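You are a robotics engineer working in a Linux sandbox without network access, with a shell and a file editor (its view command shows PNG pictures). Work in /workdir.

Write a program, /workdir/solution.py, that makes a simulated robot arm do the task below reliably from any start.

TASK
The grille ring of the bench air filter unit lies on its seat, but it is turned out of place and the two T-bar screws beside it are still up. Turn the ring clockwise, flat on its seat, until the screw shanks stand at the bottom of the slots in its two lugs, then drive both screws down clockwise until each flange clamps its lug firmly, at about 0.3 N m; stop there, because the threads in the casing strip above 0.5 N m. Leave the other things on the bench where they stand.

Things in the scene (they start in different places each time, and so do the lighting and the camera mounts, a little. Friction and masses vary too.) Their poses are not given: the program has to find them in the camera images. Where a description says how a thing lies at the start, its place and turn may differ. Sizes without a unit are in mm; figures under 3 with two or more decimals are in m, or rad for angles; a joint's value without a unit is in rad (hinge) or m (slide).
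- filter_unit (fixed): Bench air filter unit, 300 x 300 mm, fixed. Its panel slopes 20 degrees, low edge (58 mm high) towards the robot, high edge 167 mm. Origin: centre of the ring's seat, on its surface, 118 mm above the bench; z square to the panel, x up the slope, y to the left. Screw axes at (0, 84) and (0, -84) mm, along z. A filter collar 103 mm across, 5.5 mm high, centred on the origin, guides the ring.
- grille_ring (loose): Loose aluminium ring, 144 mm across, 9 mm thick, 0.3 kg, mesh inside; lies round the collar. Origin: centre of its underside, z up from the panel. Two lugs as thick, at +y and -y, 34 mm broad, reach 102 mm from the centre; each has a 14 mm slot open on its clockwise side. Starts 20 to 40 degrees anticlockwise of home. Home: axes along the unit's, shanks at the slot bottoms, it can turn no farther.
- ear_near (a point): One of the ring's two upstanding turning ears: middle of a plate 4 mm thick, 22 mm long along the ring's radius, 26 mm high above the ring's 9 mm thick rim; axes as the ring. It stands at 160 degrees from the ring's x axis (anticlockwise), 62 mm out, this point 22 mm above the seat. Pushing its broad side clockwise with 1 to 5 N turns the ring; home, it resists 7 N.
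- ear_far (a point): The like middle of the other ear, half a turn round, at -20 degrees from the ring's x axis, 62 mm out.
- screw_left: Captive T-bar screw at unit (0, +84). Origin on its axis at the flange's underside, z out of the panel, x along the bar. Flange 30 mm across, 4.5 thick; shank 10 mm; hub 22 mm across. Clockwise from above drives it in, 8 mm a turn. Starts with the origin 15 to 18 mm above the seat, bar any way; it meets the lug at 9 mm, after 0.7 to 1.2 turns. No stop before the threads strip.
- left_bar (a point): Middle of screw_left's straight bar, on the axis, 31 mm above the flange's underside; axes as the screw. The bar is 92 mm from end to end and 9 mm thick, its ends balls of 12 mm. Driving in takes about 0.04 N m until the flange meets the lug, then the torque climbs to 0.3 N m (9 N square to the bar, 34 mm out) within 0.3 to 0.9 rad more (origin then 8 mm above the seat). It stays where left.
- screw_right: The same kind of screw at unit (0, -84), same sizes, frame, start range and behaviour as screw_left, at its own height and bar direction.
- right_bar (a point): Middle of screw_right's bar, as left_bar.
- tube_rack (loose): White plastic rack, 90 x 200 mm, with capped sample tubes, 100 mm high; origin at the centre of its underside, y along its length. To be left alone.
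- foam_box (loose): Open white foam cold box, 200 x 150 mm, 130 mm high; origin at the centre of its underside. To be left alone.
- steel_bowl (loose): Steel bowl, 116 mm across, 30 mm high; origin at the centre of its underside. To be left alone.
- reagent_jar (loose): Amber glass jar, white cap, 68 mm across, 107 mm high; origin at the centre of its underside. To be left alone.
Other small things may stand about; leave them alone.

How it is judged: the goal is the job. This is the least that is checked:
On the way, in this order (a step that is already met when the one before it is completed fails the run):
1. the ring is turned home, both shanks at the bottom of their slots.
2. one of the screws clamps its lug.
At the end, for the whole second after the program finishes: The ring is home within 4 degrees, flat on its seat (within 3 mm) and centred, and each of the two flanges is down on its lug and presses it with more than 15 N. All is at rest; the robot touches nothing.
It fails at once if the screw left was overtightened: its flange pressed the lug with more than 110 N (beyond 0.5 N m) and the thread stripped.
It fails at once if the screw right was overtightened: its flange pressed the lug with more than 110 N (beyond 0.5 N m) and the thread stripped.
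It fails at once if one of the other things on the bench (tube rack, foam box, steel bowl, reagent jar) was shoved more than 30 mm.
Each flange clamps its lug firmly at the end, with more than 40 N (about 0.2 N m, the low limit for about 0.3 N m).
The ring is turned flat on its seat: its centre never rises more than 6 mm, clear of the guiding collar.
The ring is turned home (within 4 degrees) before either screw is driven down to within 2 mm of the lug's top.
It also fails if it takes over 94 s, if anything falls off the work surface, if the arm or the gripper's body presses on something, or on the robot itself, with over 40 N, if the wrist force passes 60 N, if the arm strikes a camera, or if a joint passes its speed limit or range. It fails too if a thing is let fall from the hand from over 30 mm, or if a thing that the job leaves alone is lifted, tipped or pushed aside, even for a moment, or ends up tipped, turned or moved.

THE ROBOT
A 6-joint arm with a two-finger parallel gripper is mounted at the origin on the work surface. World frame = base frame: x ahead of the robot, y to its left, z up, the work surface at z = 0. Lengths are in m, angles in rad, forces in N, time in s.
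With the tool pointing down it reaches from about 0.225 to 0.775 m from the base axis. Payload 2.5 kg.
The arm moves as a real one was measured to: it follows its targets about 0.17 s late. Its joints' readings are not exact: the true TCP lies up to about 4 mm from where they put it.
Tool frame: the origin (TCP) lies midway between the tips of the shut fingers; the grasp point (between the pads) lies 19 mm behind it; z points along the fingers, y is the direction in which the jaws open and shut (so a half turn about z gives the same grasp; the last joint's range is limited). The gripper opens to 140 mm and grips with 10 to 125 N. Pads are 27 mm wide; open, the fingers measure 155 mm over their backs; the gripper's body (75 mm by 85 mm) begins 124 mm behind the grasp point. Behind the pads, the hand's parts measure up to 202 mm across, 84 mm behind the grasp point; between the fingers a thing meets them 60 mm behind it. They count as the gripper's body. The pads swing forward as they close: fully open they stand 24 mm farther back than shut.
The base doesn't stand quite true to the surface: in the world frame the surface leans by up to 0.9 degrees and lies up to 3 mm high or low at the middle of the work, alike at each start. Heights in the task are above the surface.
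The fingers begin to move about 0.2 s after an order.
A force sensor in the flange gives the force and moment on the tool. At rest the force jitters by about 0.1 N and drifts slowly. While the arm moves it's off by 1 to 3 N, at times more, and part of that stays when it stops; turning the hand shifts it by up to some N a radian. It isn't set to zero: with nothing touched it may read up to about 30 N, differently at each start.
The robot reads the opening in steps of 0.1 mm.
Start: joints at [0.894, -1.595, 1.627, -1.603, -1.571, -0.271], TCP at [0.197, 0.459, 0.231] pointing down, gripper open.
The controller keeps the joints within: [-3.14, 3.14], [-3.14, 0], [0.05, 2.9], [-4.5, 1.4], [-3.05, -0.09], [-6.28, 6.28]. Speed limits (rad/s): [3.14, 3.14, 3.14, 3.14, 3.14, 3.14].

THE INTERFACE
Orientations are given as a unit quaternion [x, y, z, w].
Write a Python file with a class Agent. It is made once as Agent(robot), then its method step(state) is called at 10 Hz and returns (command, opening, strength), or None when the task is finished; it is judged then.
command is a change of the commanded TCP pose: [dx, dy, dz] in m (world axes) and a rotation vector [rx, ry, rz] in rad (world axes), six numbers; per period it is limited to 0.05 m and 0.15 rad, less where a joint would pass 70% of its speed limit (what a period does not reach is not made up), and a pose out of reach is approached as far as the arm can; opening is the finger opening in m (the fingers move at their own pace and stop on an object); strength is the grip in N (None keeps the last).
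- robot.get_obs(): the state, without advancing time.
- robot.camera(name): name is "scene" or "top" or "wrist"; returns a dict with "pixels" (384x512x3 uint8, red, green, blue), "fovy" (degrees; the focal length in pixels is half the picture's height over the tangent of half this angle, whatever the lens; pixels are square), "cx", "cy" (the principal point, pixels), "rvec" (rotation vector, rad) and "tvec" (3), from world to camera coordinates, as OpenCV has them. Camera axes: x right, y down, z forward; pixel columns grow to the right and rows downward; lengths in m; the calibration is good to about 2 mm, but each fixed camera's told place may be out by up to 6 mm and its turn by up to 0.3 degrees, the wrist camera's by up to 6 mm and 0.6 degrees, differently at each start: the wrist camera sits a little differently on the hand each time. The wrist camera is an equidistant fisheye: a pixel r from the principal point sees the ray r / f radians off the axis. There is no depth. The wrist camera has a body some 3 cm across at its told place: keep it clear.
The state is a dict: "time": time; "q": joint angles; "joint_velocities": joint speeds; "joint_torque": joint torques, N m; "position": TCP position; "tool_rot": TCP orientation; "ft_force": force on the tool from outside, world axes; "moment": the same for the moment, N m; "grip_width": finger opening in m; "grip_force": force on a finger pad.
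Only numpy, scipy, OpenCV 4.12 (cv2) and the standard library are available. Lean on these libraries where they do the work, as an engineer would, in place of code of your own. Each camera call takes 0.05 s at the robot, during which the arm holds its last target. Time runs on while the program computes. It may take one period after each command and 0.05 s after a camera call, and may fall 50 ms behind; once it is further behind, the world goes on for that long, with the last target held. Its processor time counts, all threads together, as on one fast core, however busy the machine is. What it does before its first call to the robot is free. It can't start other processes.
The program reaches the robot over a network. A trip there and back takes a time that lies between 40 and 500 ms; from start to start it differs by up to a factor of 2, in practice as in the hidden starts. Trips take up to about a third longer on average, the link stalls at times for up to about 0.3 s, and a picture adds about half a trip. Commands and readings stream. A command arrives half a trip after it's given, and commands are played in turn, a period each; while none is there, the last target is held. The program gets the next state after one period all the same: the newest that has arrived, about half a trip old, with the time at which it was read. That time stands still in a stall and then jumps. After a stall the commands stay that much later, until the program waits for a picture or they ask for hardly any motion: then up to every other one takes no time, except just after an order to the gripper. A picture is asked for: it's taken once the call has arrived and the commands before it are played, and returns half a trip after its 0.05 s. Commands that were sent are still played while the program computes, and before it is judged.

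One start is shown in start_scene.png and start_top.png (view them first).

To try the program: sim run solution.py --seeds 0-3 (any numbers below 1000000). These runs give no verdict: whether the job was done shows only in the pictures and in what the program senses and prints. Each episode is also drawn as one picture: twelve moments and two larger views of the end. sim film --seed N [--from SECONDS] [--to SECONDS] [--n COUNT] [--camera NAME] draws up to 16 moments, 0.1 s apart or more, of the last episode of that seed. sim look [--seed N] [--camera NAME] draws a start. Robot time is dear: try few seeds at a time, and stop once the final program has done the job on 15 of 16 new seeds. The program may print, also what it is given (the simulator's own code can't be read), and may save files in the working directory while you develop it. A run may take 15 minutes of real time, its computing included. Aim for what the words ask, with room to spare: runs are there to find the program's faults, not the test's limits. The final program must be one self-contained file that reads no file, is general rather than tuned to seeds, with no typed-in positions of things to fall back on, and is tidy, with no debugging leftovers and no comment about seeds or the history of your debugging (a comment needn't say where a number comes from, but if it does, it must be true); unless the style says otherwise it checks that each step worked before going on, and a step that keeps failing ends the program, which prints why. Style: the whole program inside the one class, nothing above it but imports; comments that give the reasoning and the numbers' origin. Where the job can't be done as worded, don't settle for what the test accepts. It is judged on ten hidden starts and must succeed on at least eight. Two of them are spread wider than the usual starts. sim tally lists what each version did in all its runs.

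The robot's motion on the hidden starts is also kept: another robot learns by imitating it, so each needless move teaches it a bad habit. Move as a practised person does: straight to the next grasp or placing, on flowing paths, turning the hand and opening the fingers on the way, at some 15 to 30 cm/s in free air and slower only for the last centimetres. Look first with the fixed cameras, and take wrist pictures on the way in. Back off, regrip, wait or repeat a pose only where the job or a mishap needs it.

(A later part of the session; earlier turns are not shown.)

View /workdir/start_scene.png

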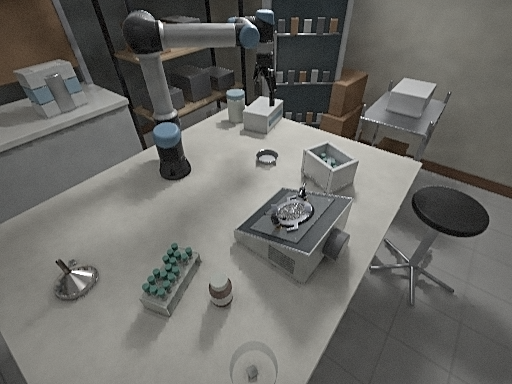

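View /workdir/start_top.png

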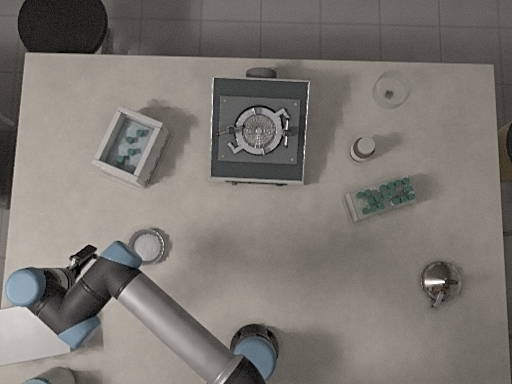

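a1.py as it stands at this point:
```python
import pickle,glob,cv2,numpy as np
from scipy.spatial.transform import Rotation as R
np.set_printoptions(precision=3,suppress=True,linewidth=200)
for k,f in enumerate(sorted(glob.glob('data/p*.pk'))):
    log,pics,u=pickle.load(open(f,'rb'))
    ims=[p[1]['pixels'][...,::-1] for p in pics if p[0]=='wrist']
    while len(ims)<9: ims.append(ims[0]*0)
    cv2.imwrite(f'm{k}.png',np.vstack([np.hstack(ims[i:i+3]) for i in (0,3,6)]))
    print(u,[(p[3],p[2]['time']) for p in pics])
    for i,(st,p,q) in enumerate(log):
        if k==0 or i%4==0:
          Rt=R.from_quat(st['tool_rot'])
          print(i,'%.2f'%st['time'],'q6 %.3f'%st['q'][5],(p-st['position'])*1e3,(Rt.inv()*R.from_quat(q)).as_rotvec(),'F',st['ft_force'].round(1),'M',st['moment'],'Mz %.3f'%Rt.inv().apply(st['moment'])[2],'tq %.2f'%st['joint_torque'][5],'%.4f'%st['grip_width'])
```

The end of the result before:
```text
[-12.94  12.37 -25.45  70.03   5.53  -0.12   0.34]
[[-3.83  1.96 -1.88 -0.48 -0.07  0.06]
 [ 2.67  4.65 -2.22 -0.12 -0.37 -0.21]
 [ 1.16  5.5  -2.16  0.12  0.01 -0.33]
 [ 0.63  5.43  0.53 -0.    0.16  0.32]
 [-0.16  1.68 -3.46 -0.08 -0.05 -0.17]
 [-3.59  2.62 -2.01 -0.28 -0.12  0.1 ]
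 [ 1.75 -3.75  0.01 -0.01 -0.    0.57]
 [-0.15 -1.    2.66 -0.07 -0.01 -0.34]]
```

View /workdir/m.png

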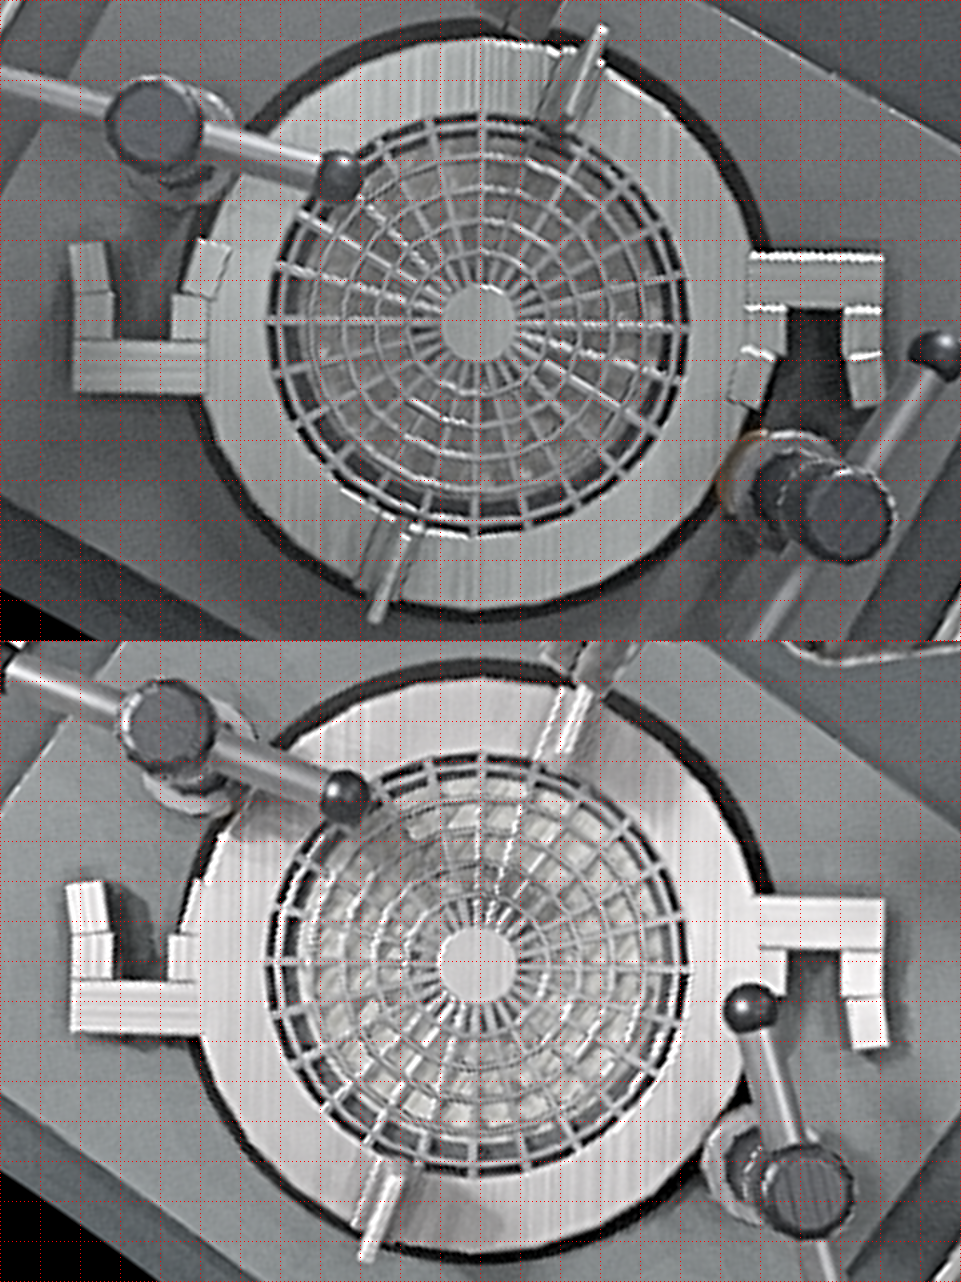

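```bash
cd /workdir; cat > solution.py <<'E'
import cv2
import numpy as np
from scipy.ndimage import map_coordinates
from scipy.optimize import least_squares
from scipy.spatial.transform import Rotation


class Agent:
    """Turns the grille ring home and clamps it with the two T-bar screws.

    The top camera finds the unit; a wrist picture on the way in gives its exact pose, the
    ring's turn and the bars' directions. The shut fingers push the far ear round to the stop.
    Then the half-open fingers straddle each screw's hub like a fork and the last joint spins
    the bar. Nothing is gripped, so a millimetre or two off the axis does not bind, and the
    wrist's moment about the tool axis is the screw's torque.

    Angles in the unit's frame count anticlockwise about its z. "Spin" is the direction of the
    tool's x axis in that frame, not wrapped, with the tool square to the panel.
    """

    class Failure(Exception):
        """A step that cannot be completed; the message says why."""

    PERIOD = 0.1
    TRIES = 3

    # Sizes from the task's description.
    SLOPE = np.radians(20)
    SEAT_HEIGHT = 0.118
    RIM_TOP = 0.009
    EAR_ANGLE, EAR_RADIUS, EAR_TOP = np.radians(-20), 0.062, 0.035
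    SCREWS = {"right": -0.084, "left": 0.084}   # right first: the ring's push ends beside it
    BAR_HEIGHT = 0.0475                         # middle of the start range, 15 to 18 + 31 mm
    # Sizes measured in wrist pictures: half sides of the dark panel and of the lighter plate
    # on it, and the radius of the black gasket under the ring.
    PANEL, PLATE, GASKET = (0.155, 0.143), (0.100, 0.123), 0.078

    # Heights of the TCP above the seat.
    LOOK_HEIGHT = 0.12      # the wrist camera sees the whole plate
    CLEAR_HEIGHT = 0.072    # some 15 mm over a raised screw's top
    PUSH_HEIGHT = 0.017     # 8 mm over the rim: a low push does not tip the ring
    FORK_HEIGHT = 0.024     # 15 mm over the lug, and 15 mm under a driven bar's middle

    # Pushing the ring.
    PUSH_OFFSET = 0.0095    # TCP to the ear's middle: a 7.5 mm finger and half the 4 mm ear
    PUSH_GAP = 0.10         # rad; the fingers come down 6 mm behind the ear
    HOME_FORCE = 7.0        # the ring runs at up to 5 N and resists 7 N at home
    HOME_TOLERANCE = np.radians(2)

    # Driving the screws.
    FORK_OPENING = 0.048    # 13 mm clear of the hub; the pads' edges meet the bar 27.5 mm out
    FORK_CONTACT = np.radians(51)   # atan(24 / 13.5) - asin(4.5 / 27.5): bar to tool x then
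    FORK_GAP = 0.35         # rad; the fingers come down 10 mm behind the bar
    FORK_TRAVEL = 8.85      # the gap, 1.2 turns to the lug and 0.9 rad to clamp, rounded up
    WRIST_LIMIT = 6.2       # the last joint ends at 6.28
    RUN_TORQUE, CLAMP_TORQUE = 0.04, 0.30
    STEEPEST = 0.87         # N m per rad: from 0.04 to 0.3 N m within 0.3 rad

    SPIN_SPEED = 1.45       # rad/s; a command may turn by 0.15 rad
    BUMP_FORCE = 10.0       # well over the sensor's 1 to 3 N error in motion

    def __init__(self, robot):
        self.robot = robot
        self.state = None
        self.opening = 0.14
        # The commanded pose: position, the tool axis' lean as a rotation vector, and the
        # heading of the tool's x axis. Straight lines in these seven numbers are smooth moves.
        self.pose = None
        self.queue = np.zeros((0, 7))       # its planned changes, one row a period
        self.mount = np.zeros(6)            # correction of the wrist camera's told pose
        self.origin = self.axes = None      # the unit's frame
        self.ring = None                    # the ring's turn from home
        self.bars = {}                      # the bars' directions
        self.job = self.run()

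    def step(self, state):
        self.state = state
        command = next(self.job, None)
        return None if command is None else (command, self.opening, 125.0)

    # ------------------------------------------------------------------ the job

    def run(self):
        x_axis = Rotation.from_quat(self.state["tool_rot"]).apply([1, 0, 0])
        self.pose = np.r_[self.state["position"], 0, 0, 0, np.arctan2(x_axis[1], x_axis[0])]
        try:
            self.find_unit()
            self.calibrate_mount()
            yield from self.approach()
            yield from self.turn_ring()
            for name in self.SCREWS:
                yield from self.tighten(name)
            print("Done: the ring is home and both screws are clamped.")
        except self.Failure as failure:
            print("Stopped:", failure)
        if self.axes is not None:
            self.rise(self.CLEAR_HEIGHT + 0.02)
            yield from self.play()

    def approach(self):
        """Fly to above the far ear, shutting the fingers, and survey the unit on arrival.

        The far ear is taken because the camera then hangs over the ring's middle, and the last
        joint is already wound back most of the way that the first screw needs."""
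        self.opening = 0.0
        ear = self.EAR_ANGLE + np.radians(30) + self.PUSH_GAP   # middle of the start range
        self.head_for(self.behind_ear(ear, self.LOOK_HEIGHT), speed=0.28, ramp=0.5)
        yield from self.play(leave=2)
        yield from self.look()

    def look(self):
        """Survey the unit; should the picture not do, try again at rest from over the ring."""
        for attempt in range(self.TRIES):
            if self.survey():
                return
            self.rise(self.LOOK_HEIGHT + 0.02 * attempt)
            self.head_for(self.behind_ear(0, self.LOOK_HEIGHT + 0.02 * attempt), after=0)
            yield from self.play()
        raise self.Failure("the wrist camera cannot make out the unit.")

    def turn_ring(self):
        for _ in range(self.TRIES):
            ear = self.EAR_ANGLE + self.ring + self.PUSH_GAP
            stopped = False
            if (yield from self.come_down(self.behind_ear(ear, self.PUSH_HEIGHT))):
                stopped, ear = yield from self.push_ear(ear)
                # Ease off by 3 mm, so that the rising finger does not drag the ear up.
                self.head_for(self.behind_ear(ear + 0.05, self.PUSH_HEIGHT), ramp=0.1)
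            self.rise(self.CLEAR_HEIGHT, delay=0.1)
            yield from self.play(leave=len(self.queue) - 2 if stopped else 0)
            yield from self.look()
            if stopped and abs(self.ring) < self.HOME_TOLERANCE:
                return
        raise self.Failure(f"the ring does not go home; it is {np.degrees(self.ring):.1f} deg off.")

    def push_ear(self, ear):
        """Push the ear clockwise until it resists. Returns whether it did, and the final angle."""
        zero = self.tool_wrench()[0]
        speed = 0.0
        for _ in range(200):
            force = (self.tool_wrench()[0] - zero)[1]
            to_go = ear - self.EAR_ANGLE
            if force > self.HOME_FORCE or to_go < -0.1:
                return force > self.HOME_FORCE, ear
            speed = min(speed + 0.2, 0.6, max(3 * (to_go - 0.04), 0.05))
            ear -= speed * self.PERIOD
            yield self.command(self.pose_at(self.behind_ear(ear, self.PUSH_HEIGHT)))
        return False, ear

    def behind_ear(self, ear, height):
        """The place (x, y, z, spin) where a shut finger's back lies against an ear at this angle."""
        x, y, _ = self.turned(np.array([self.EAR_RADIUS, self.PUSH_OFFSET, 0]), ear)
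        return np.array([x, y, height, ear + np.pi])

    def tighten(self, name):
        driven = 0.0
        for _ in range(self.TRIES):
            # The fork fits every half turn: take the least wound-back fit from which the last
            # joint can do the whole screw in one go. Clockwise spin raises that joint.
            spin = self.bars[name] + self.FORK_CONTACT + self.FORK_GAP
            wrist = self.state["q"][5] + self.spin_lag() + self.place(self.pose)[3] - spin
            spin += np.pi * np.ceil((wrist + self.FORK_TRAVEL - self.WRIST_LIMIT) / np.pi)
            place = np.array([0, self.SCREWS[name], self.FORK_HEIGHT, spin])
            torque = 0.0
            if (yield from self.come_down(place, self.FORK_OPENING)):
                torque, turn = yield from self.drive(place)
                driven += turn
                # Turning back frees the bar before the fingers rise along it.
                self.head_for(self.place(self.pose) + [0, 0, 0, 0.2], ramp=0.1)
            self.rise(self.CLEAR_HEIGHT, delay=0.1)
            # The flange is at least 0.7 turns from the lug: a resistance well before is a jam.
            if torque > 0.9 * self.CLAMP_TORQUE and driven > 0.6 * 2 * np.pi:
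                print(f"The {name} screw clamps at {torque:.2f} N m "
                      f"after {driven / (2 * np.pi):.2f} turns.")
                return
            yield from self.play()
            self.head_for(self.behind_ear(0, self.LOOK_HEIGHT))
            yield from self.play()
            yield from self.look()
        raise self.Failure(f"the {name} screw does not clamp its lug.")

    def drive(self, place):
        """Spin the fork until the screw is tight. Returns the torque and the bar's turn.

        Readings are old and the arm follows late, so the target is never let lead the angle of
        the newest reading by more than the steepest thread needs to get from that reading to
        the torque aimed at. This holds for any delay or stall of the link."""
        turn = speed = free_until = 0.0
        angles, moments, torques = [], [], []
        for _ in range(300):
            lag = self.spin_lag()
            angle, moment = turn - lag, -self.tool_wrench()[1][2]
            angles.append(angle)
            moments.append(moment)
            torque = self.RUN_TORQUE + moment - self.running_moment(angles, moments, free_until)
            torques.append(torque)
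            if torque < 0.1:
                free_until = angle
            held = np.mean(torques[-3:])
            if held >= self.CLAMP_TORQUE or angle > self.FORK_TRAVEL - 0.02:
                break
            lead = (self.CLAMP_TORQUE + 0.02 - torque) / self.STEEPEST
            room = min(lead - lag, self.FORK_TRAVEL - turn)
            speed = np.clip(room / self.PERIOD, 0, min(speed + 0.4, self.SPIN_SPEED))
            turn += speed * self.PERIOD
            yield self.command(self.pose_at(place - [0, 0, 0, turn]))
        return held, turn - self.FORK_GAP

    def running_moment(self, angles, moments, free_until):
        """What the sensor would read at the newest angle if the screw still ran freely.

        Its zero swings like a sine of the spin (up to 0.07 N m, measured in free air), so that
        sine is fitted to the readings up to 0.5 rad before the torque began to climb."""
        angles, moments = np.array(angles), np.array(moments)
        untouched = angles < self.FORK_GAP - 0.15
        running = (angles > self.FORK_GAP + 0.15) & (angles < free_until - 0.5)
        use = untouched | running
        terms = np.c_[np.ones(len(angles)), np.cos(angles), np.sin(angles)]
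        # The two extra rows hold the sine small while too little of it has been seen.
        fit = np.linalg.lstsq(np.vstack([terms[use], [[0, 0.3, 0], [0, 0, 0.3]]]),
                              np.r_[(moments + self.RUN_TORQUE * untouched)[use], 0, 0],
                              rcond=None)[0]
        return terms[-1] @ fit

    # ------------------------------------------------------------------ motion

    def come_down(self, place, opening=0.0):
        """Cross to above a place and sink onto it in one flow. False if the fingers hit something."""
        now, goal = self.place(self.pose), self.place(self.pose + self.queue.sum(0))
        # Sideways travel waits until a rise under way has lifted the fingers over the bars.
        heights = now[2] + np.cumsum(self.queue[:, :3] @ self.axes.apply([0, 0, 1]))
        wait = np.count_nonzero(heights < self.CLEAR_HEIGHT - 0.02)
        self.head_for(np.r_[goal[:3], place[3]], delay=wait * self.PERIOD)
        self.head_for(np.r_[place[:2], goal[2], place[3]], delay=wait * self.PERIOD,
                      at_least=(len(self.queue) - wait - 2) * self.PERIOD)
        yield from self.play(leave=len(self.queue) - wait - 2)
        self.opening = opening
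        # The descent starts as the crossing dies away; its last 2 cm are slow.
        yield from self.play(leave=2 if goal[2] < self.CLEAR_HEIGHT + 0.01 else 5)
        self.head_for(place + [0, 0, 0.02, 0], speed=0.15)
        self.head_for(place, speed=0.05, ramp=0.2, after=-0.3)
        zero = self.tool_wrench()[0]
        for command in self.play():
            if zero[2] - self.tool_wrench()[0][2] > self.BUMP_FORCE:
                self.queue = self.queue[:0]
                yield command
                return False
            yield command
        return True

    def rise(self, height, delay=0.0):
        """Plan a lift, square to the panel, to at least this height."""
        place = self.place(self.pose + self.queue.sum(0))
        place[2] = max(place[2], height)
        self.head_for(place, speed=0.15, delay=delay)

    def head_for(self, place, speed=0.2, ramp=0.3, delay=0.0, after=None, at_least=0.0):
        """Lay a move to a place over those already planned, so that they blend.

        It starts `delay` from now or, if given, `after` the end of the planned ones."""
        change = self.pose_at(place) - self.pose - self.queue.sum(0)
        turn = np.linalg.norm(change[3:])
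        time = max(np.linalg.norm(change[:3]) / speed, turn / self.SPIN_SPEED, at_least - ramp)
        # Two box filters in a row make a trapezoid of speed.
        profile = np.convolve(np.ones(max(int(np.ceil(time / self.PERIOD)), 1)),
                              np.ones(round(ramp / self.PERIOD)))
        if after is not None:
            delay = max(len(self.queue) * self.PERIOD + after, 0)
        start = round(delay / self.PERIOD)
        end = start + len(profile)
        self.queue = np.pad(self.queue, ((0, max(end - len(self.queue), 0)), (0, 0)))
        self.queue[start:end] += np.outer(profile / profile.sum(), change)

    def play(self, leave=0):
        """Send the planned moves, all but their last `leave` periods."""
        while len(self.queue) > max(leave, 0):
            change, self.queue = self.queue[0], self.queue[1:]
            yield self.command(self.pose + change)

    def command(self, pose):
        turn = self.orientation(pose) * self.orientation(self.pose).inv()
        shift = pose[:3] - self.pose[:3]
        self.pose = pose
        return np.r_[shift, turn.as_rotvec()]

    @staticmethod
    def orientation(pose):
        return Rotation.from_rotvec(pose[3:6]) * Rotation.from_euler("ZX", [pose[6], np.pi])

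    def lean_and_heading(self):
        """The unit's axes as a turn about the vertical followed by a lean."""
        lean = Rotation.align_vectors([self.axes.apply([0, 0, 1])], [[0, 0, 1]])[0]
        return lean.as_rotvec(), (lean.inv() * self.axes).as_rotvec()[2]

    def pose_at(self, place):
        """The commanded pose for a place (x, y, z, spin) in the unit's frame."""
        lean, heading = self.lean_and_heading()
        return np.r_[self.origin + self.axes.apply(place[:3]), lean, heading + place[3]]

    def place(self, pose):
        return np.r_[self.axes.inv().apply(pose[:3] - self.origin),
                     pose[6] - self.lean_and_heading()[1]]

    def spin_lag(self):
        """How far clockwise the commanded spin is ahead of the newest reading."""
        tool = Rotation.from_quat(self.state["tool_rot"])
        return (tool.inv() * self.orientation(self.pose)).as_rotvec()[2]

    def tool_wrench(self):
        """Force and moment in the tool's axes, in which the sensor's offset stays put."""
        to_tool = Rotation.from_quat(self.state["tool_rot"]).inv()
        return to_tool.apply(self.state["ft_force"]), to_tool.apply(self.state["moment"])

    # ------------------------------------------------------------------ seeing

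    def find_unit(self):
        """Find the unit to about a centimetre in the top picture, laid flat at the seat's height."""
        camera = self.picture("top")
        score, x, y, yaw = self.match_panel(
            camera, lambda points: points + [0, 0, self.SEAT_HEIGHT],
            np.arange(0.1, 1.05, 0.005), np.arange(-0.6, 0.6, 0.005),
            np.radians(np.arange(-60, 61, 3)), (0.18, 0.18))
        if score < 0.45:
            raise self.Failure("the top camera does not show the filter unit.")
        self.origin = np.array([x, y, self.SEAT_HEIGHT])
        self.axes = Rotation.from_euler("ZY", [yaw, -self.SLOPE])

    def calibrate_mount(self):
        """Correct the wrist camera's told pose (up to 6 mm out) by the open pads' outline.

        The outline, in mm in the tool's frame, was fitted to pictures of several starts."""
        camera = self.picture("wrist")
        tool = Rotation.from_quat(self.state["tool_rot"]).as_matrix()
        pad = np.array([(-12.9, 70, -60), (-12.9, 70, -25.4), (12.4, 70, -25.4),
                        (12.4, 75.5, -25.4), (12.4, 75.8, -60)]) / 1000
        edges = np.vstack([self.outline(pad), self.outline(pad[::-1] * [1, -1, 1])])
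        edges = edges @ tool.T + self.state["position"]
        mount, share = self.fit_edges(
            camera, lambda mount: self.project(camera, edges, mount),
            np.repeat([0.003, 0.005], 3), (14, 6, 3))
        if share > 0.6:     # otherwise the told pose is the better guess
            self.mount = mount

    def survey(self):
        """Measure the unit's frame, the ring's turn and the bars' directions in a wrist picture."""
        camera = self.picture("wrist")
        grid = np.arange(-0.175, 0.175, 0.0025)
        _, x, y, yaw = self.match_panel(
            camera, lambda points: points @ self.axes.as_matrix().T + self.origin,
            grid, grid, np.radians(np.arange(-4.5, 5, 1.5)), (0.12, 0.14))
        origin = self.origin + self.axes.apply([x, y, 0])
        axes = self.axes * Rotation.from_euler("z", yaw)

        def frame(change):
            return origin + axes.apply(change[:3]), axes * Rotation.from_rotvec(change[3:])

        def seen(points, change):
            place, turn = frame(change)
            return self.project(camera, points @ turn.as_matrix().T + place, self.mount)

        a, b = self.PLATE
        plate = self.outline([(a, b, 0), (-a, b, 0), (-a, -b, 0), (a, -b, 0), (a, b, 0)], 0.008)
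        edges = np.vstack([plate[:, ::-1], self.circle((0, 0, 0), self.GASKET, 48)])
        edges = edges[self.in_view(camera, seen(edges[:, 0], np.zeros(6)))]
        change, share = self.fit_edges(camera, lambda change: seen(edges, change),
                                       np.array([0.005, 0.005, 0.008, 0.015, 0.015, 0.03]), (9, 4, 2.5))
        if share < 0.55:
            return False
        self.origin, self.axes = frame(change)

        # A lug's back edge, outer edge, slot bottom and slot side, measured in wrist pictures,
        # and the two sides of an ear's top.
        z, top = self.RIM_TOP, self.EAR_TOP
        lines = [[(-0.0175, 0.076, z), (-0.0175, 0.102, z)], [(-0.0175, 0.102, z), (0.012, 0.102, z)],
                 [(-0.005, 0.077, z), (-0.005, 0.091, z)], [(-0.005, 0.091, z), (0.018, 0.092, z)]]
        lines += [self.turned(np.array([(0.051, side, top), (0.073, side, top)]), self.EAR_ANGLE)
                  for side in (-0.002, 0.002)]
        ring = [self.outline(line) for line in lines]
        self.ring, ring_lead = self.best_turn(
            camera, lambda points: seen(points, change), ring, np.radians(np.arange(-10, 60, 0.25)))

        # A bar's two sides between hub and ball, and the ball's rim.
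        bar = [self.outline([(0.014, side, 0), (0.033, side, 0)]) for side in (-0.0045, 0.0045)]
        bar.append(self.circle((0.04, 0, 0), 0.006, 12))
        leads = [ring_lead]
        for name, y in self.SCREWS.items():
            self.bars[name], lead = self.best_turn(
                camera, lambda points: seen(points + [0, y, self.BAR_HEIGHT], change),
                bar, np.radians(np.arange(0, 180, 1.5)))
            leads.append(lead)
        self.leads = leads + [share]
        return min(leads) > 1.1

    def match_panel(self, camera, to_world, xs, ys, yaws, half_size):
        """Match a sketch of the unit to the picture laid on a plane. Returns score, x, y, yaw."""
        step = xs[1] - xs[0]
        x, y = np.meshgrid(xs, ys, indexing="ij")
        pixels = self.project(camera, to_world(np.dstack([x, y, 0 * x])), self.mount)
        flat = cv2.remap(camera["grey"], pixels.astype(np.float32), None, cv2.INTER_LINEAR,
                         borderMode=cv2.BORDER_REPLICATE)
        rows, columns = (round(half / step) for half in half_size)
        a, b = np.mgrid[-rows:rows + 1, -columns:columns + 1] * step
        found = []
        for yaw in yaws:
            u, v = abs(a * np.cos(yaw) + b * np.sin(yaw)), abs(b * np.cos(yaw) - a * np.sin(yaw))
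            # Typical greys of ring, gasket, plate, panel and bench; only their pattern counts.
            sketch = np.select([np.hypot(u, v) < 0.072, np.hypot(u, v) < self.GASKET,
                                (u < self.PLATE[0]) & (v < self.PLATE[1]),
                                (u < self.PANEL[0]) & (v < self.PANEL[1])], [140, 50, 95, 65], 160)
            scores = cv2.matchTemplate(flat, sketch.astype(np.float32), cv2.TM_CCOEFF_NORMED)
            _, score, _, (column, row) = cv2.minMaxLoc(scores)
            found.append((score, xs[row + rows], ys[column + columns], yaw))
        return max(found)

    def fit_edges(self, camera, pixels_of, spread, reaches):
        """Fit parameters, near zero within `spread`, so that model edges lie on dark-to-light steps.

        Each round looks `reach` pixels to both sides. Also returns the share of points that fit."""
        values = np.zeros(len(spread))
        for reach in reaches:
            points, normals = self.points_and_normals(pixels_of(values))
            tried = points[:, None] + normals[:, None] * np.arange(-reach, reach + 0.1, 0.25)[:, None]
            steps = self.contrast(camera, tried, normals[:, None])
            found = tried[np.arange(len(tried)), steps.argmax(1)]
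            clear = steps.max(1) > 3    # grey levels; less is noise

            def misfit(values):
                return ((pixels_of(values)[:, 0] - found) * normals).sum(1)[clear]

            values = least_squares(lambda values: np.r_[misfit(values) / 0.7, values / spread],
                                   values, loss="soft_l1", x_scale=spread, ftol=1e-3).x
        return values, np.count_nonzero(abs(misfit(values)) < 1) / len(points)

    def best_turn(self, camera, pixels_of, parts, angles):
        """The angle at which a thing with half-turn symmetry best lies on the picture's edges.

        Shiny metal may be lighter or darker than its ground, so each part counts by the size of
        its mean contrast; the root keeps one glint from outvoting the rest. Also returns the
        best score's ratio to the best one elsewhere."""
        scores = np.zeros(len(angles))
        for part in parts:
            for half in (0, np.pi):
                edges = self.turned(part, (angles + half)[:, None, None])
                points, normals = self.points_and_normals(pixels_of(edges))
                steps = self.contrast(camera, points, normals) * self.in_view(camera, points)
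                scores += np.sqrt(abs(steps.mean(1)))
        best = angles[scores.argmax()]
        elsewhere = abs(np.sin(angles - best)) > 0.25
        return best, scores.max() / scores[elsewhere].max()

    def picture(self, name):
        camera = dict(self.robot.camera(name), fisheye=name == "wrist")
        grey = cv2.cvtColor(camera["pixels"], cv2.COLOR_RGB2GRAY).astype(np.float32)
        camera["grey"] = cv2.GaussianBlur(grey, (0, 0), 0.8)
        return camera

    @staticmethod
    def project(camera, points, mount):
        """Pixels of world points; `mount` corrects the pose of the wrist camera only."""
        rays = points @ cv2.Rodrigues(np.array(camera["rvec"]))[0].T + camera["tvec"]
        scale = camera["pixels"].shape[0] / 2 / np.tan(np.radians(camera["fovy"]) / 2)
        if camera["fisheye"]:
            rays = rays @ cv2.Rodrigues(mount[3:])[0].T + mount[:3]
            across = np.hypot(rays[..., 0], rays[..., 1]) + 1e-12
            scale = scale * np.arctan2(across, rays[..., 2]) / across
        else:
            scale = scale / rays[..., 2]
        return rays[..., :2] * scale[..., None] + [camera["cx"], camera["cy"]]

    @staticmethod
    def in_view(camera, pixels):
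        """Whether pixels lie in the wrist picture, outside the wedge that the fingers hide."""
        u, v = pixels[..., 0], pixels[..., 1]
        hidden = (v > 200) & (abs(u - 272) < 45 + 2.5 * (v - 200))
        height, width = camera["grey"].shape
        return ~hidden & (u > 3) & (u < width - 4) & (v > 3) & (v < height - 4)

    @staticmethod
    def contrast(camera, points, normals):
        """The rise in grey level across each point, along its normal."""
        ahead, behind = (map_coordinates(camera["grey"], [side[..., 1], side[..., 0]],
                                         order=1, mode="nearest")
                         for side in (points + 0.75 * normals, points - 0.75 * normals))
        return ahead - behind

    @staticmethod
    def points_and_normals(pairs):
        """An edge is kept as pairs of close points, so that its direction survives projection."""
        along = pairs[..., 1, :] - pairs[..., 0, :]
        along /= np.linalg.norm(along, axis=-1, keepdims=True)
        return pairs[..., 0, :], along[..., ::-1] * [1, -1]

    @staticmethod
    def outline(corners, spacing=0.0025):
        """Edge pairs along a chain of straight lines, sparing the corners."""
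        pairs = []
        for start, end in zip(np.array(corners[:-1]), np.array(corners[1:])):
            count = max(round(np.linalg.norm(end - start) / spacing), 3)
            shares = np.linspace(0.1, 0.9, count)[:, None] + [0, 0.01]
            pairs.append(start + shares[..., None] * (end - start))
        return np.vstack(pairs)

    @staticmethod
    def circle(centre, radius, count):
        """Edge pairs round a level circle; seen from above, the normals point outwards."""
        angles = -np.linspace(0, 2 * np.pi, count, endpoint=False)[:, None] - [0, 0.01]
        return centre + radius * np.dstack([np.cos(angles), np.sin(angles), 0 * angles])

    @staticmethod
    def turned(points, angle):
        """Points turned about z; the angle may be an array that broadcasts with them."""
        x, y, z = np.moveaxis(points, -1, 0)
        cos, sin = np.cos(angle), np.sin(angle)
        return np.stack(np.broadcast_arrays(x * cos - y * sin, x * sin + y * cos, z), axis=-1)
E
cat > off.py <<'E'
import pickle,glob,time,cv2,numpy as np,sys
from solution import Agent
np.set_printoptions(precision=2,suppress=True,linewidth=200)
class Rb:
    def camera(s,n): return s.c
for f in sorted(glob.glob('data/p*.pk')):
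    log,pics,u=pickle.load(open(f,'rb'));r=Rb();a=Agent(r);a.state=log[0][0]
    r.c=pics[0][1];a.find_unit();r.c=pics[2][1];t=time.process_time();a.calibrate_mount();print(a.mount*1e3,time.process_time()-t)
    o,ax=a.origin,a.axes
    for p in pics[4:]:
        a.origin,a.axes=o,ax;r.c=p[1];t=time.process_time();ok=a.survey()
        print(ok,a.origin*1e3,a.axes.as_euler('ZYX',degrees=True),np.degrees([a.ring or 0,*a.bars.values()]),np.array(getattr(a,'leads',0)),'%.3f'%(time.process_time()-t))
E
python3 off.py
```

```text
[-3.11  2.4  -2.14 -5.94 -4.01  3.  ] 0.017051158999999982
False [555. -10. 118.] [ 12. -20.   0.] [0.] 0 0.029
False [552.33 -14.58 127.68] [ 13.39 -19.75  -0.54] [ 28.75   6.   105.  ] [2.37 1.07 1.64 0.6 ] 0.052
True [553.24 -14.68 125.35] [ 13.44 -19.47  -0.32] [ 28.75  36.   103.5 ] [2.04 1.15 1.47 0.59] 0.050
False [555. -10. 118.] [ 12. -20.   0.] [ 28.75  36.   103.5 ] [2.04 1.15 1.47 0.59] 0.028
True [549.3  -11.95 135.26] [ 13.37 -19.06   0.67] [ 29.75   0.   114.  ] [2.55  nan 1.22 0.73] 0.054
False [554.85 -13.85 122.19] [ 13.07 -14.56  -1.68] [ 28.  157.5  93. ] [2.24 1.04 1.19 0.61] 0.056
[ 0.88  5.75 -2.07  2.05  1.2  -9.77] 0.012882513999999956
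True [ 528.71 -118.09  130.12] [-14.33 -19.4    0.51] [ 35.75  55.5  102.  ] [1.69 1.19 1.42 0.63] 0.052
False [ 530.5  -118.05  128.66] [-13.94 -20.11  -1.14] [34.75 45.   97.5 ] [2.93 1.15 1.03 0.63] 0.054
False [ 530.64 -119.05  126.84] [-14.14 -20.13   0.08] [ 35.5  45.  105. ] [2.75 1.04 1.14 0.64] 0.055
False [ 540. -120.  118.] [-15. -20.   0.] [ 35.5  45.  105. ] [2.75 1.04 1.14 0.64] 0.032
True [ 527.07 -114.64  136.24] [-14.36 -17.82   0.86] [36.  0.  3.] [2.11  nan 1.19 0.79] 0.054
False [ 540. -120.  118.] [-15. -20.   0.] [36.  0.  3.] [2.11  nan 1.19 0.79] 0.028
/workdir/solution.py:449: RuntimeWarning: invalid value encountered in scalar divide
  return best, scores.max() / scores[elsewhere].max()
```

```bash
cd /workdir; sed -i 's/np.vstack(\[plate\[:, ::-1\], self/np.vstack([plate, self/' solution.py; python3 off.py
```

```text
[-3.11  2.4  -2.14 -5.94 -4.01  3.  ] 0.018664041000000076
True [556.57 -14.78 117.59] [ 13.39 -19.7   -0.36] [ 29.5 165.  105. ] [2.16 1.11 1.66 0.88] 0.053
True [556.48 -14.48 118.14] [ 13.43 -19.68  -0.38] [ 29.    7.5 105. ] [2.9  1.13 1.76 0.91] 0.050
False [556.43 -14.77 118.47] [ 13.36 -19.73  -0.23] [ 29.25   7.5  105.  ] [2.84 1.02 1.59 0.91] 0.050
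False [555.87 -13.92 117.99] [ 13.45 -20.12  -0.41] [ 29.25   1.5  106.5 ] [3.27 1.07 1.61 0.92] 0.050
True [556.4  -15.31 118.88] [ 13.41 -20.19  -0.53] [ 29.25   0.   105.  ] [2.47  nan 1.14 0.92] 0.049
False [555.54 -13.81 118.04] [ 13.45 -20.31  -0.42] [ 29.   31.5 106.5] [3.06 1.   1.58 0.92] 0.051
[ 0.88  5.75 -2.07  2.05  1.2  -9.77] 0.012836585000000067
False [ 532.86 -120.64  121.28] [-14.22 -19.88   0.18] [ 36.25  52.5  105.  ] [1.94 1.09 1.42 0.89] 0.052
True [ 534.11 -119.72  119.98] [-14.1  -20.1   -0.48] [ 35.5  48.  105. ] [3.45 1.13 1.11 0.88] 0.053
True [ 533.86 -119.38  120.12] [-14.08 -20.03  -0.66] [ 34.5  51.  105. ] [2.69 1.43 1.17 0.88] 0.051
True [ 533.4  -119.18  119.36] [-14.08 -20.19  -0.1 ] [ 35.75  51.   105.  ] [3.72 1.1  1.53 0.89] 0.051
True [ 531.31 -119.82  122.49] [-14.1  -20.19  -0.57] [36.25  0.    6.  ] [2.96  nan 1.41 0.93] 0.049
True [ 533.45 -118.67  119.24] [-14.08 -20.1   -0.29] [ 34.5  51.  105. ] [3.65 1.19 1.35 0.9 ] 0.051
/workdir/solution.py:449: RuntimeWarning: invalid value encountered in scalar divide
  return best, scores.max() / scores[elsewhere].max()
```

```bash
cd /workdir; cat > off2.py <<'E'
import pickle,glob,time,cv2,numpy as np,sys
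from solution import Agent
class Rb:
    def camera(s,n): return s.c
rows=[]
for f in sorted(glob.glob('data/p*.pk')):
    log,pics,u=pickle.load(open(f,'rb'));r=Rb();a=Agent(r);a.state=log[0][0]
    r.c=pics[0][1];a.find_unit();r.c=pics[2][1];a.calibrate_mount()
    for y in (-.084,.084):
      row=[]
      for p in [pics[i] for i in (4,5,6,7,9)]:
        r.c=p[1];a.survey();c=a.picture('wrist')
        X,Y=np.meshgrid(*[np.linspace(.06,-.06,301)]*2,indexing='ij')
        uv=a.project(c,np.dstack([X,Y+y,0*X+.0475])@a.axes.as_matrix().T+a.origin,a.mount).astype('f')
        im=cv2.remap(c['pixels'][...,::-1],uv,None,cv2.INTER_CUBIC);cv2.circle(im,(150,150),100,(0,0,255));cv2.circle(im,(150,150),27,(0,0,255));row.append(im)
      rows.append(np.hstack(row))
cv2.imwrite('m.png',np.vstack(rows))
E
python3 off2.py
```

View /workdir/m.png

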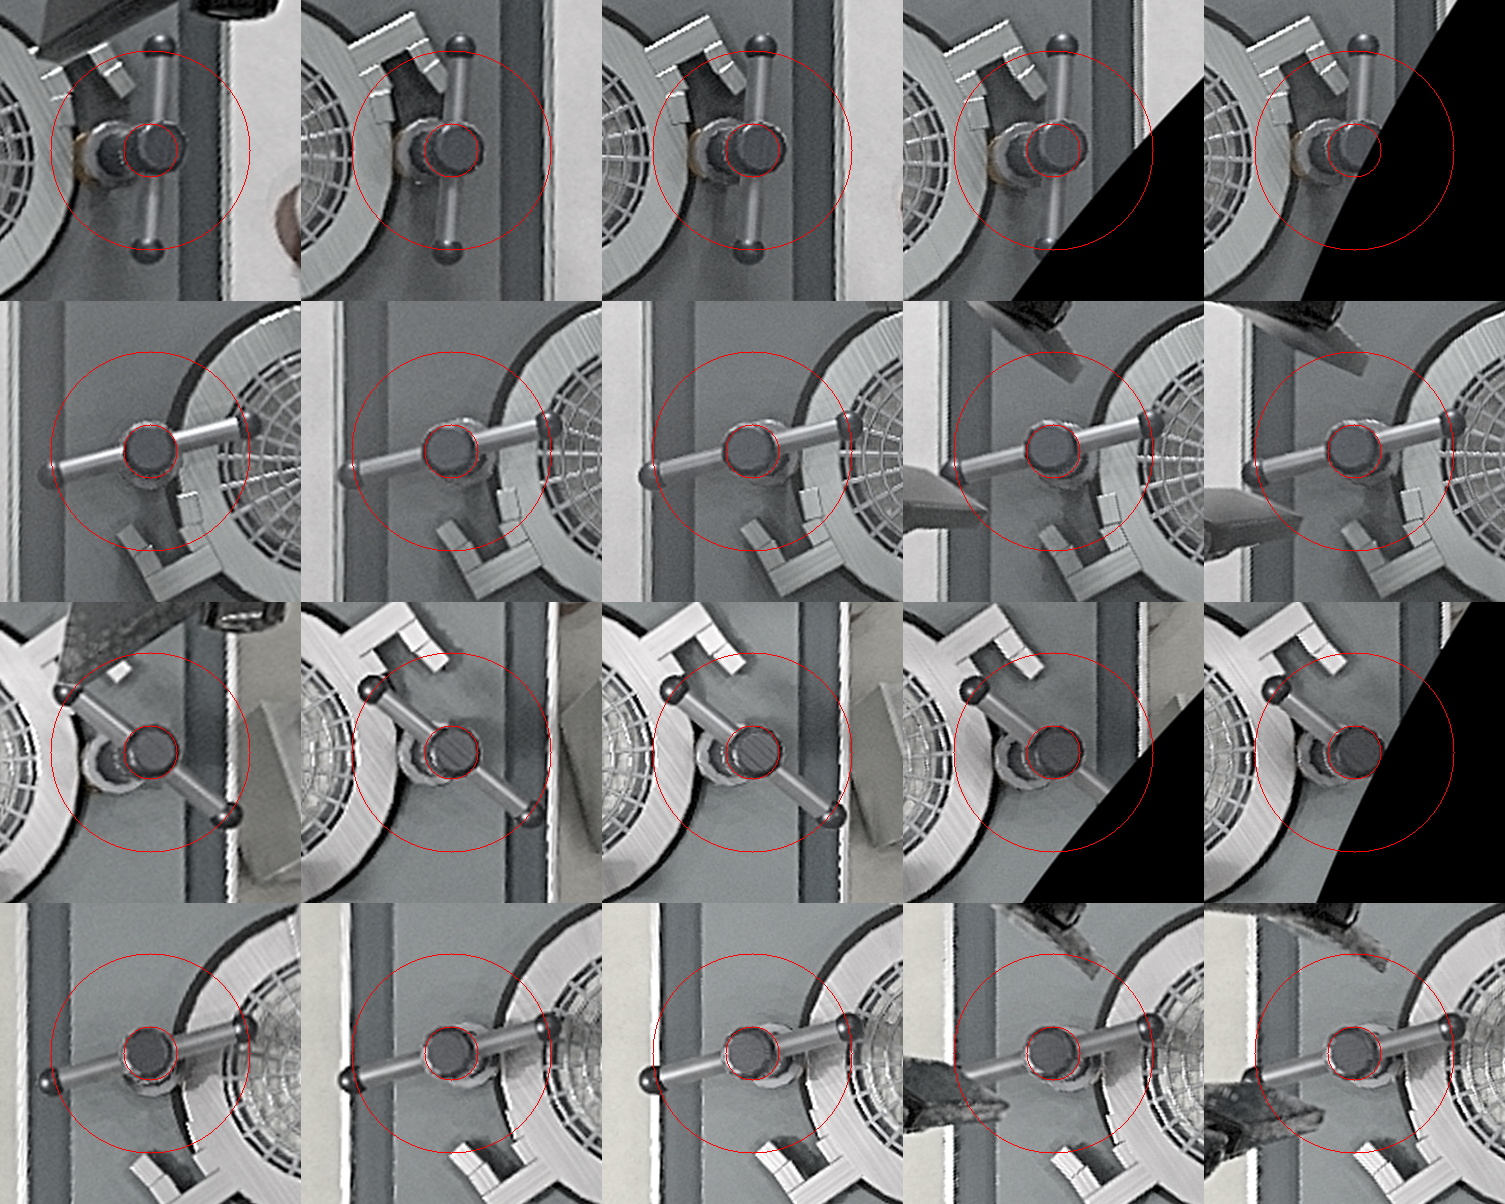

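```bash
cd /workdir; python3 - <<'E'
s=open('solution.py').read()
a=s.index("        # A lug's back edge");b=s.index("    def match_panel")
s=s[:a]+'''        # The light lug's outline, measured in wrist pictures, and the light top of an ear.
        lug = np.c_[np.array([(-17.5, 74), (-17.5, 102), (10, 102), (20, 103), (20, 93), (8, 91),
                              (-5, 91), (-5, 77)]) / 1000, np.full(8, self.RIM_TOP)]
        ear = self.turned(self.stripe(0.052, 0.072, 0.0018) + [0, 0, self.EAR_TOP], self.EAR_ANGLE)
        self.ring, lead = self.best_turn(
            camera, lambda points: seen(points, change), np.vstack([self.outline(lug), ear]),
            np.radians(np.arange(-10, 60, 0.25)), [0])
        leads = [lead]

        # A bar shows a light stripe between the hub and the dark ball. Its unknown height
        # shifts it by up to 2 mm along y in the picture.
        bar = np.vstack([self.stripe(0.014, 0.033, 0.0026), self.circle((0.04, 0, 0), 0.006, 14)])
        for name, y in self.SCREWS.items():
            self.bars[name], lead = self.best_turn(
                camera, lambda points: seen(points + [0, y, self.BAR_HEIGHT], change),
                bar, np.radians(np.arange(0, 180, 1.5)), [-0.002, -0.001, 0, 0.001, 0.002])
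            leads.append(lead)
        self.leads = leads + [share]
        return min(leads) > 0.1

'''+s[b:]
a=s.index("    def best_turn");b=s.index("    def picture")
s=s[:a]+'''    def best_turn(self, camera, pixels_of, half, angles, shifts):
        """The angle at which a thing with half-turn symmetry best lies on dark-to-light steps.

        Each point votes between -1 and 1, so that one glint cannot outvote the rest. Also
        returns by how much the mean vote there leads that of any angle over 15 degrees away."""
        edges = self.turned(np.vstack([half, half * [-1, -1, 1]]), angles[:, None, None])
        edges = edges + np.outer(shifts, [0, 1, 0])[:, None, None, None]
        points, normals = self.points_and_normals(pixels_of(edges))
        votes = np.tanh(self.contrast(camera, points, normals) / 6) * self.in_view(camera, points)
        scores = votes.mean(2).max(0)
        best = angles[scores.argmax()]
        elsewhere = abs(np.sin(angles - best)) > 0.25
        return best, scores.max() - scores[elsewhere].max()

'''+s[b:]
s=s.replace('''    @staticmethod
    def circle(''','''    def stripe(self, start, end, half_width):
        """Edge pairs along both sides of a light stripe on the x axis."""
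        side = self.outline([(start, -half_width, 0), (end, -half_width, 0)])
        return np.vstack([side, side[:, ::-1] * [1, -1, 1]])

    @staticmethod
    def circle(''')
# lug must be walked anticlockwise so that normals point inwards
s=s.replace('''[(-17.5, 74), (-17.5, 102), (10, 102), (20, 103), (20, 93), (8, 91),
                              (-5, 91), (-5, 77)]''','''[(-5, 77), (-5, 91), (8, 91), (20, 93), (20, 103), (10, 102),
                              (-17.5, 102), (-17.5, 74)]''')
open('solution.py','w').write(s)
E
python3 off.py
```

```text
[-3.11  2.4  -2.14 -5.94 -4.01  3.  ] 0.012047984000000067
True [556.57 -14.78 117.59] [ 13.39 -19.7   -0.36] [ 28.5 177.    9. ] [0.37 0.35 0.12 0.88] 0.067
False [556.48 -14.48 118.14] [ 13.43 -19.68  -0.38] [ 28.75 175.5  100.5 ] [0.58 0.42 0.06 0.91] 0.065
False [556.43 -14.77 118.47] [ 13.36 -19.73  -0.23] [ 29.  175.5 108. ] [0.55 0.46 0.02 0.91] 0.065
True [555.87 -13.92 117.99] [ 13.45 -20.12  -0.41] [ 29.25 175.5  109.5 ] [0.75 0.35 0.14 0.92] 0.064
False [556.4  -15.31 118.88] [ 13.41 -20.19  -0.53] [ 29.    0.  100.5] [0.28 0.   0.15 0.92] 0.064
True [555.54 -13.81 118.04] [ 13.45 -20.31  -0.42] [ 29. 168. 111.] [0.78 0.15 0.17 0.92] 0.066
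[ 0.88  5.75 -2.07  2.05  1.2  -9.77] 0.01045141500000013
True [ 532.86 -120.64  121.28] [-14.22 -19.88   0.18] [ 36.5  51.  105. ] [0.11 0.48 0.48 0.89] 0.066
True [ 534.11 -119.72  119.98] [-14.1  -20.1   -0.48] [ 35.   52.5 105. ] [0.71 0.57 0.59 0.88] 0.067
True [ 533.86 -119.38  120.12] [-14.08 -20.03  -0.66] [ 35.5  51.  105. ] [0.62 0.62 0.59 0.88] 0.067
True [ 533.4  -119.18  119.36] [-14.08 -20.19  -0.1 ] [ 35.5  52.5 106.5] [0.65 0.24 0.18 0.89] 0.069
False [ 531.31 -119.82  122.49] [-14.1  -20.19  -0.57] [ 36.75   0.   105.  ] [0.15 0.   0.25 0.93] 0.064
True [ 533.45 -118.67  119.24] [-14.08 -20.1   -0.29] [ 35.5  51.  106.5] [0.71 0.17 0.26 0.9 ] 0.064
```

```bash
cd /workdir; python3 - <<'E'
s=open('solution.py').read()
s=s.replace("np.radians(np.arange(-10, 60, 0.25)), [0])","np.radians(np.arange(-10, 60, 0.25)), 0)")
s=s.replace("bar, np.radians(np.arange(0, 180, 1.5)), [-0.002, -0.001, 0, 0.001, 0.002])","bar, np.radians(np.arange(0, 180, 3)), 2)")
s=s.replace('''Its unknown height
        # shifts it by up to 2 mm along y in the picture.''','''Its unknown height
        # and the light's direction shift these by up to 2 mm.''')
s=s.replace("half, angles, shifts):","half, angles, play_mm):")
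s=s.replace('''        edges = edges + np.outer(shifts, [0, 1, 0])[:, None, None, None]
''','''        shifts = np.mgrid[-play_mm:play_mm + 1, -play_mm:play_mm + 1, :1].reshape(3, -1).T / 1000
        edges = edges + shifts[:, None, None, None]
''')
open('solution.py','w').write(s)
E
python3 off.py
```

```text
[-3.11  2.4  -2.14 -5.94 -4.01  3.  ] 0.012804193999999991
True [556.57 -14.78 117.59] [ 13.39 -19.7   -0.36] [ 28.5 177.  105. ] [0.37 0.36 0.33 0.88] 0.122
True [556.48 -14.48 118.14] [ 13.43 -19.68  -0.38] [ 28.75 177.   105.  ] [0.58 0.46 0.41 0.91] 0.108
True [556.43 -14.77 118.47] [ 13.36 -19.73  -0.23] [ 29. 177. 105.] [0.55 0.41 0.4  0.91] 0.110
True [555.87 -13.92 117.99] [ 13.45 -20.12  -0.41] [ 29.25 177.   105.  ] [0.75 0.39 0.25 0.92] 0.111
False [556.4  -15.31 118.88] [ 13.41 -20.19  -0.53] [ 29.   0. 105.] [0.28 0.   0.11 0.92] 0.109
True [555.54 -13.81 118.04] [ 13.45 -20.31  -0.42] [ 29. 177. 105.] [0.78 0.14 0.24 0.92] 0.111
[ 0.88  5.75 -2.07  2.05  1.2  -9.77] 0.009872203000000024
True [ 532.86 -120.64  121.28] [-14.22 -19.88   0.18] [ 36.5  51.  105. ] [0.11 0.47 0.45 0.89] 0.110
True [ 534.11 -119.72  119.98] [-14.1  -20.1   -0.48] [ 35.  51. 105.] [0.71 0.52 0.58 0.88] 0.111
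True [ 533.86 -119.38  120.12] [-14.08 -20.03  -0.66] [ 35.5  51.  105. ] [0.62 0.61 0.54 0.88] 0.109
True [ 533.4  -119.18  119.36] [-14.08 -20.19  -0.1 ] [ 35.5  54.  102. ] [0.65 0.27 0.19 0.89] 0.112
False [ 531.31 -119.82  122.49] [-14.1  -20.19  -0.57] [ 36.75   0.   105.  ] [0.15 0.   0.25 0.93] 0.108
True [ 533.45 -118.67  119.24] [-14.08 -20.1   -0.29] [ 35.5  48.  108. ] [0.71 0.17 0.2  0.9 ] 0.111
```

```bash
cd /workdir; cat > wrap.txt <<'E'


import pickle as _pk, time as _t, sys as _sys
_Base = Agent
class Agent(_Base):
    def __init__(s, robot):
        super().__init__(robot); s._log=[]; s._pics=[]; s._sv=[]
    def picture(s, name):
        c=super().picture(name); s._pics.append((name,{k:v for k,v in c.items() if k!='grey'},len(s._log),s.origin,s.axes and s.axes.as_quat(),s.mount)); return c
    def survey(s):
        ok=super().survey()
        print('survey t=%.1f'%s.state['time'],ok,(s.origin*1e3).round(1),s.axes.as_euler('ZYX',degrees=True).round(1),np.degrees([s.ring or 0,*s.bars.values()]).round(1),np.round(getattr(s,'leads',0),2))
        return ok
    def step(s, st):
        c=super().step(st)
        g=s.job; names=[]
        while g is not None and getattr(g,'gi_frame',None) is not None:
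            names.append(g.gi_code.co_name); loc=g.gi_frame.f_locals; g=g.gi_yieldfrom
        if c is None:
            fn='/workdir/data/r%d_%d.pk'%(_t.time(),abs(s._log[0][0]['ft_force'][0])*1000)
            _pk.dump((s._log,s._pics),open(fn,'wb')); print(fn,'mount',(s.mount*1e3).round(1)); return None
        meas=np.r_[s.axes.inv().apply(st['position']-s.origin)] if s.axes is not None else None
        s._log.append((st,s.place(s.pose),meas,s.spin_lag(),s.tool_wrench(),names,{k:float(v) for k,v in loc.items() if isinstance(v,(float,np.floating))},c[0]))
        return c
E
cat > show.py <<'E'
import pickle,sys,numpy as np
np.set_printoptions(precision=1,suppress=True,linewidth=220,sign=' ')
log,pics=pickle.load(open(sys.argv[1],'rb'));t0,t1=map(float,sys.argv[2:4]);sk=int(sys.argv[4]) if len(sys.argv)>4 else 1
for st,pl,me,lag,(F,M),n,loc,c in log[::sk]:
    if t0<=st['time']<=t1: print('%5.2f'%st['time'],n[-1][:5],pl[:3]*1e3,'%.2f'%pl[3],me*1e3,'q6 %.3f'%st['q'][5],'F',F,'M %.2f %.2f %.3f'%tuple(M),'w%.1f'%(st['grip_width']*1e3),' '.join('%s=%.3f'%(k,v) for k,v in loc.items() if k in('angle','torque','force','to_go','lag')))
E
cat solution.py wrap.txt > dev.py; sim run dev.py --seeds 0
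```

```text
seed 0: stopped at 10.62 s: the force at the wrist passed 60 N (10.62 s, 0.15 s of it while the program computed)
  peaks (forces smoothed over 0.04 s; joint_speed as a share of its limit): {'wrist_N': 73.81, 'joint_speed': 0.51}
  printed:
    survey t=2.9 True [ 533.5 -120.   120. ] [-14.1 -19.9  -0.5] [ 35.2  51.  105. ] [0.47 0.48 0.52 0.89]
    survey t=8.0 True [ 533.6 -119.4  120.3] [-14.  -20.   -0.8] [  1.  51. 105.] [0.2  0.51 0.53 0.87]
seed 0 drawn, picture: /workdir/pics/film_9_0.png
1 run
```

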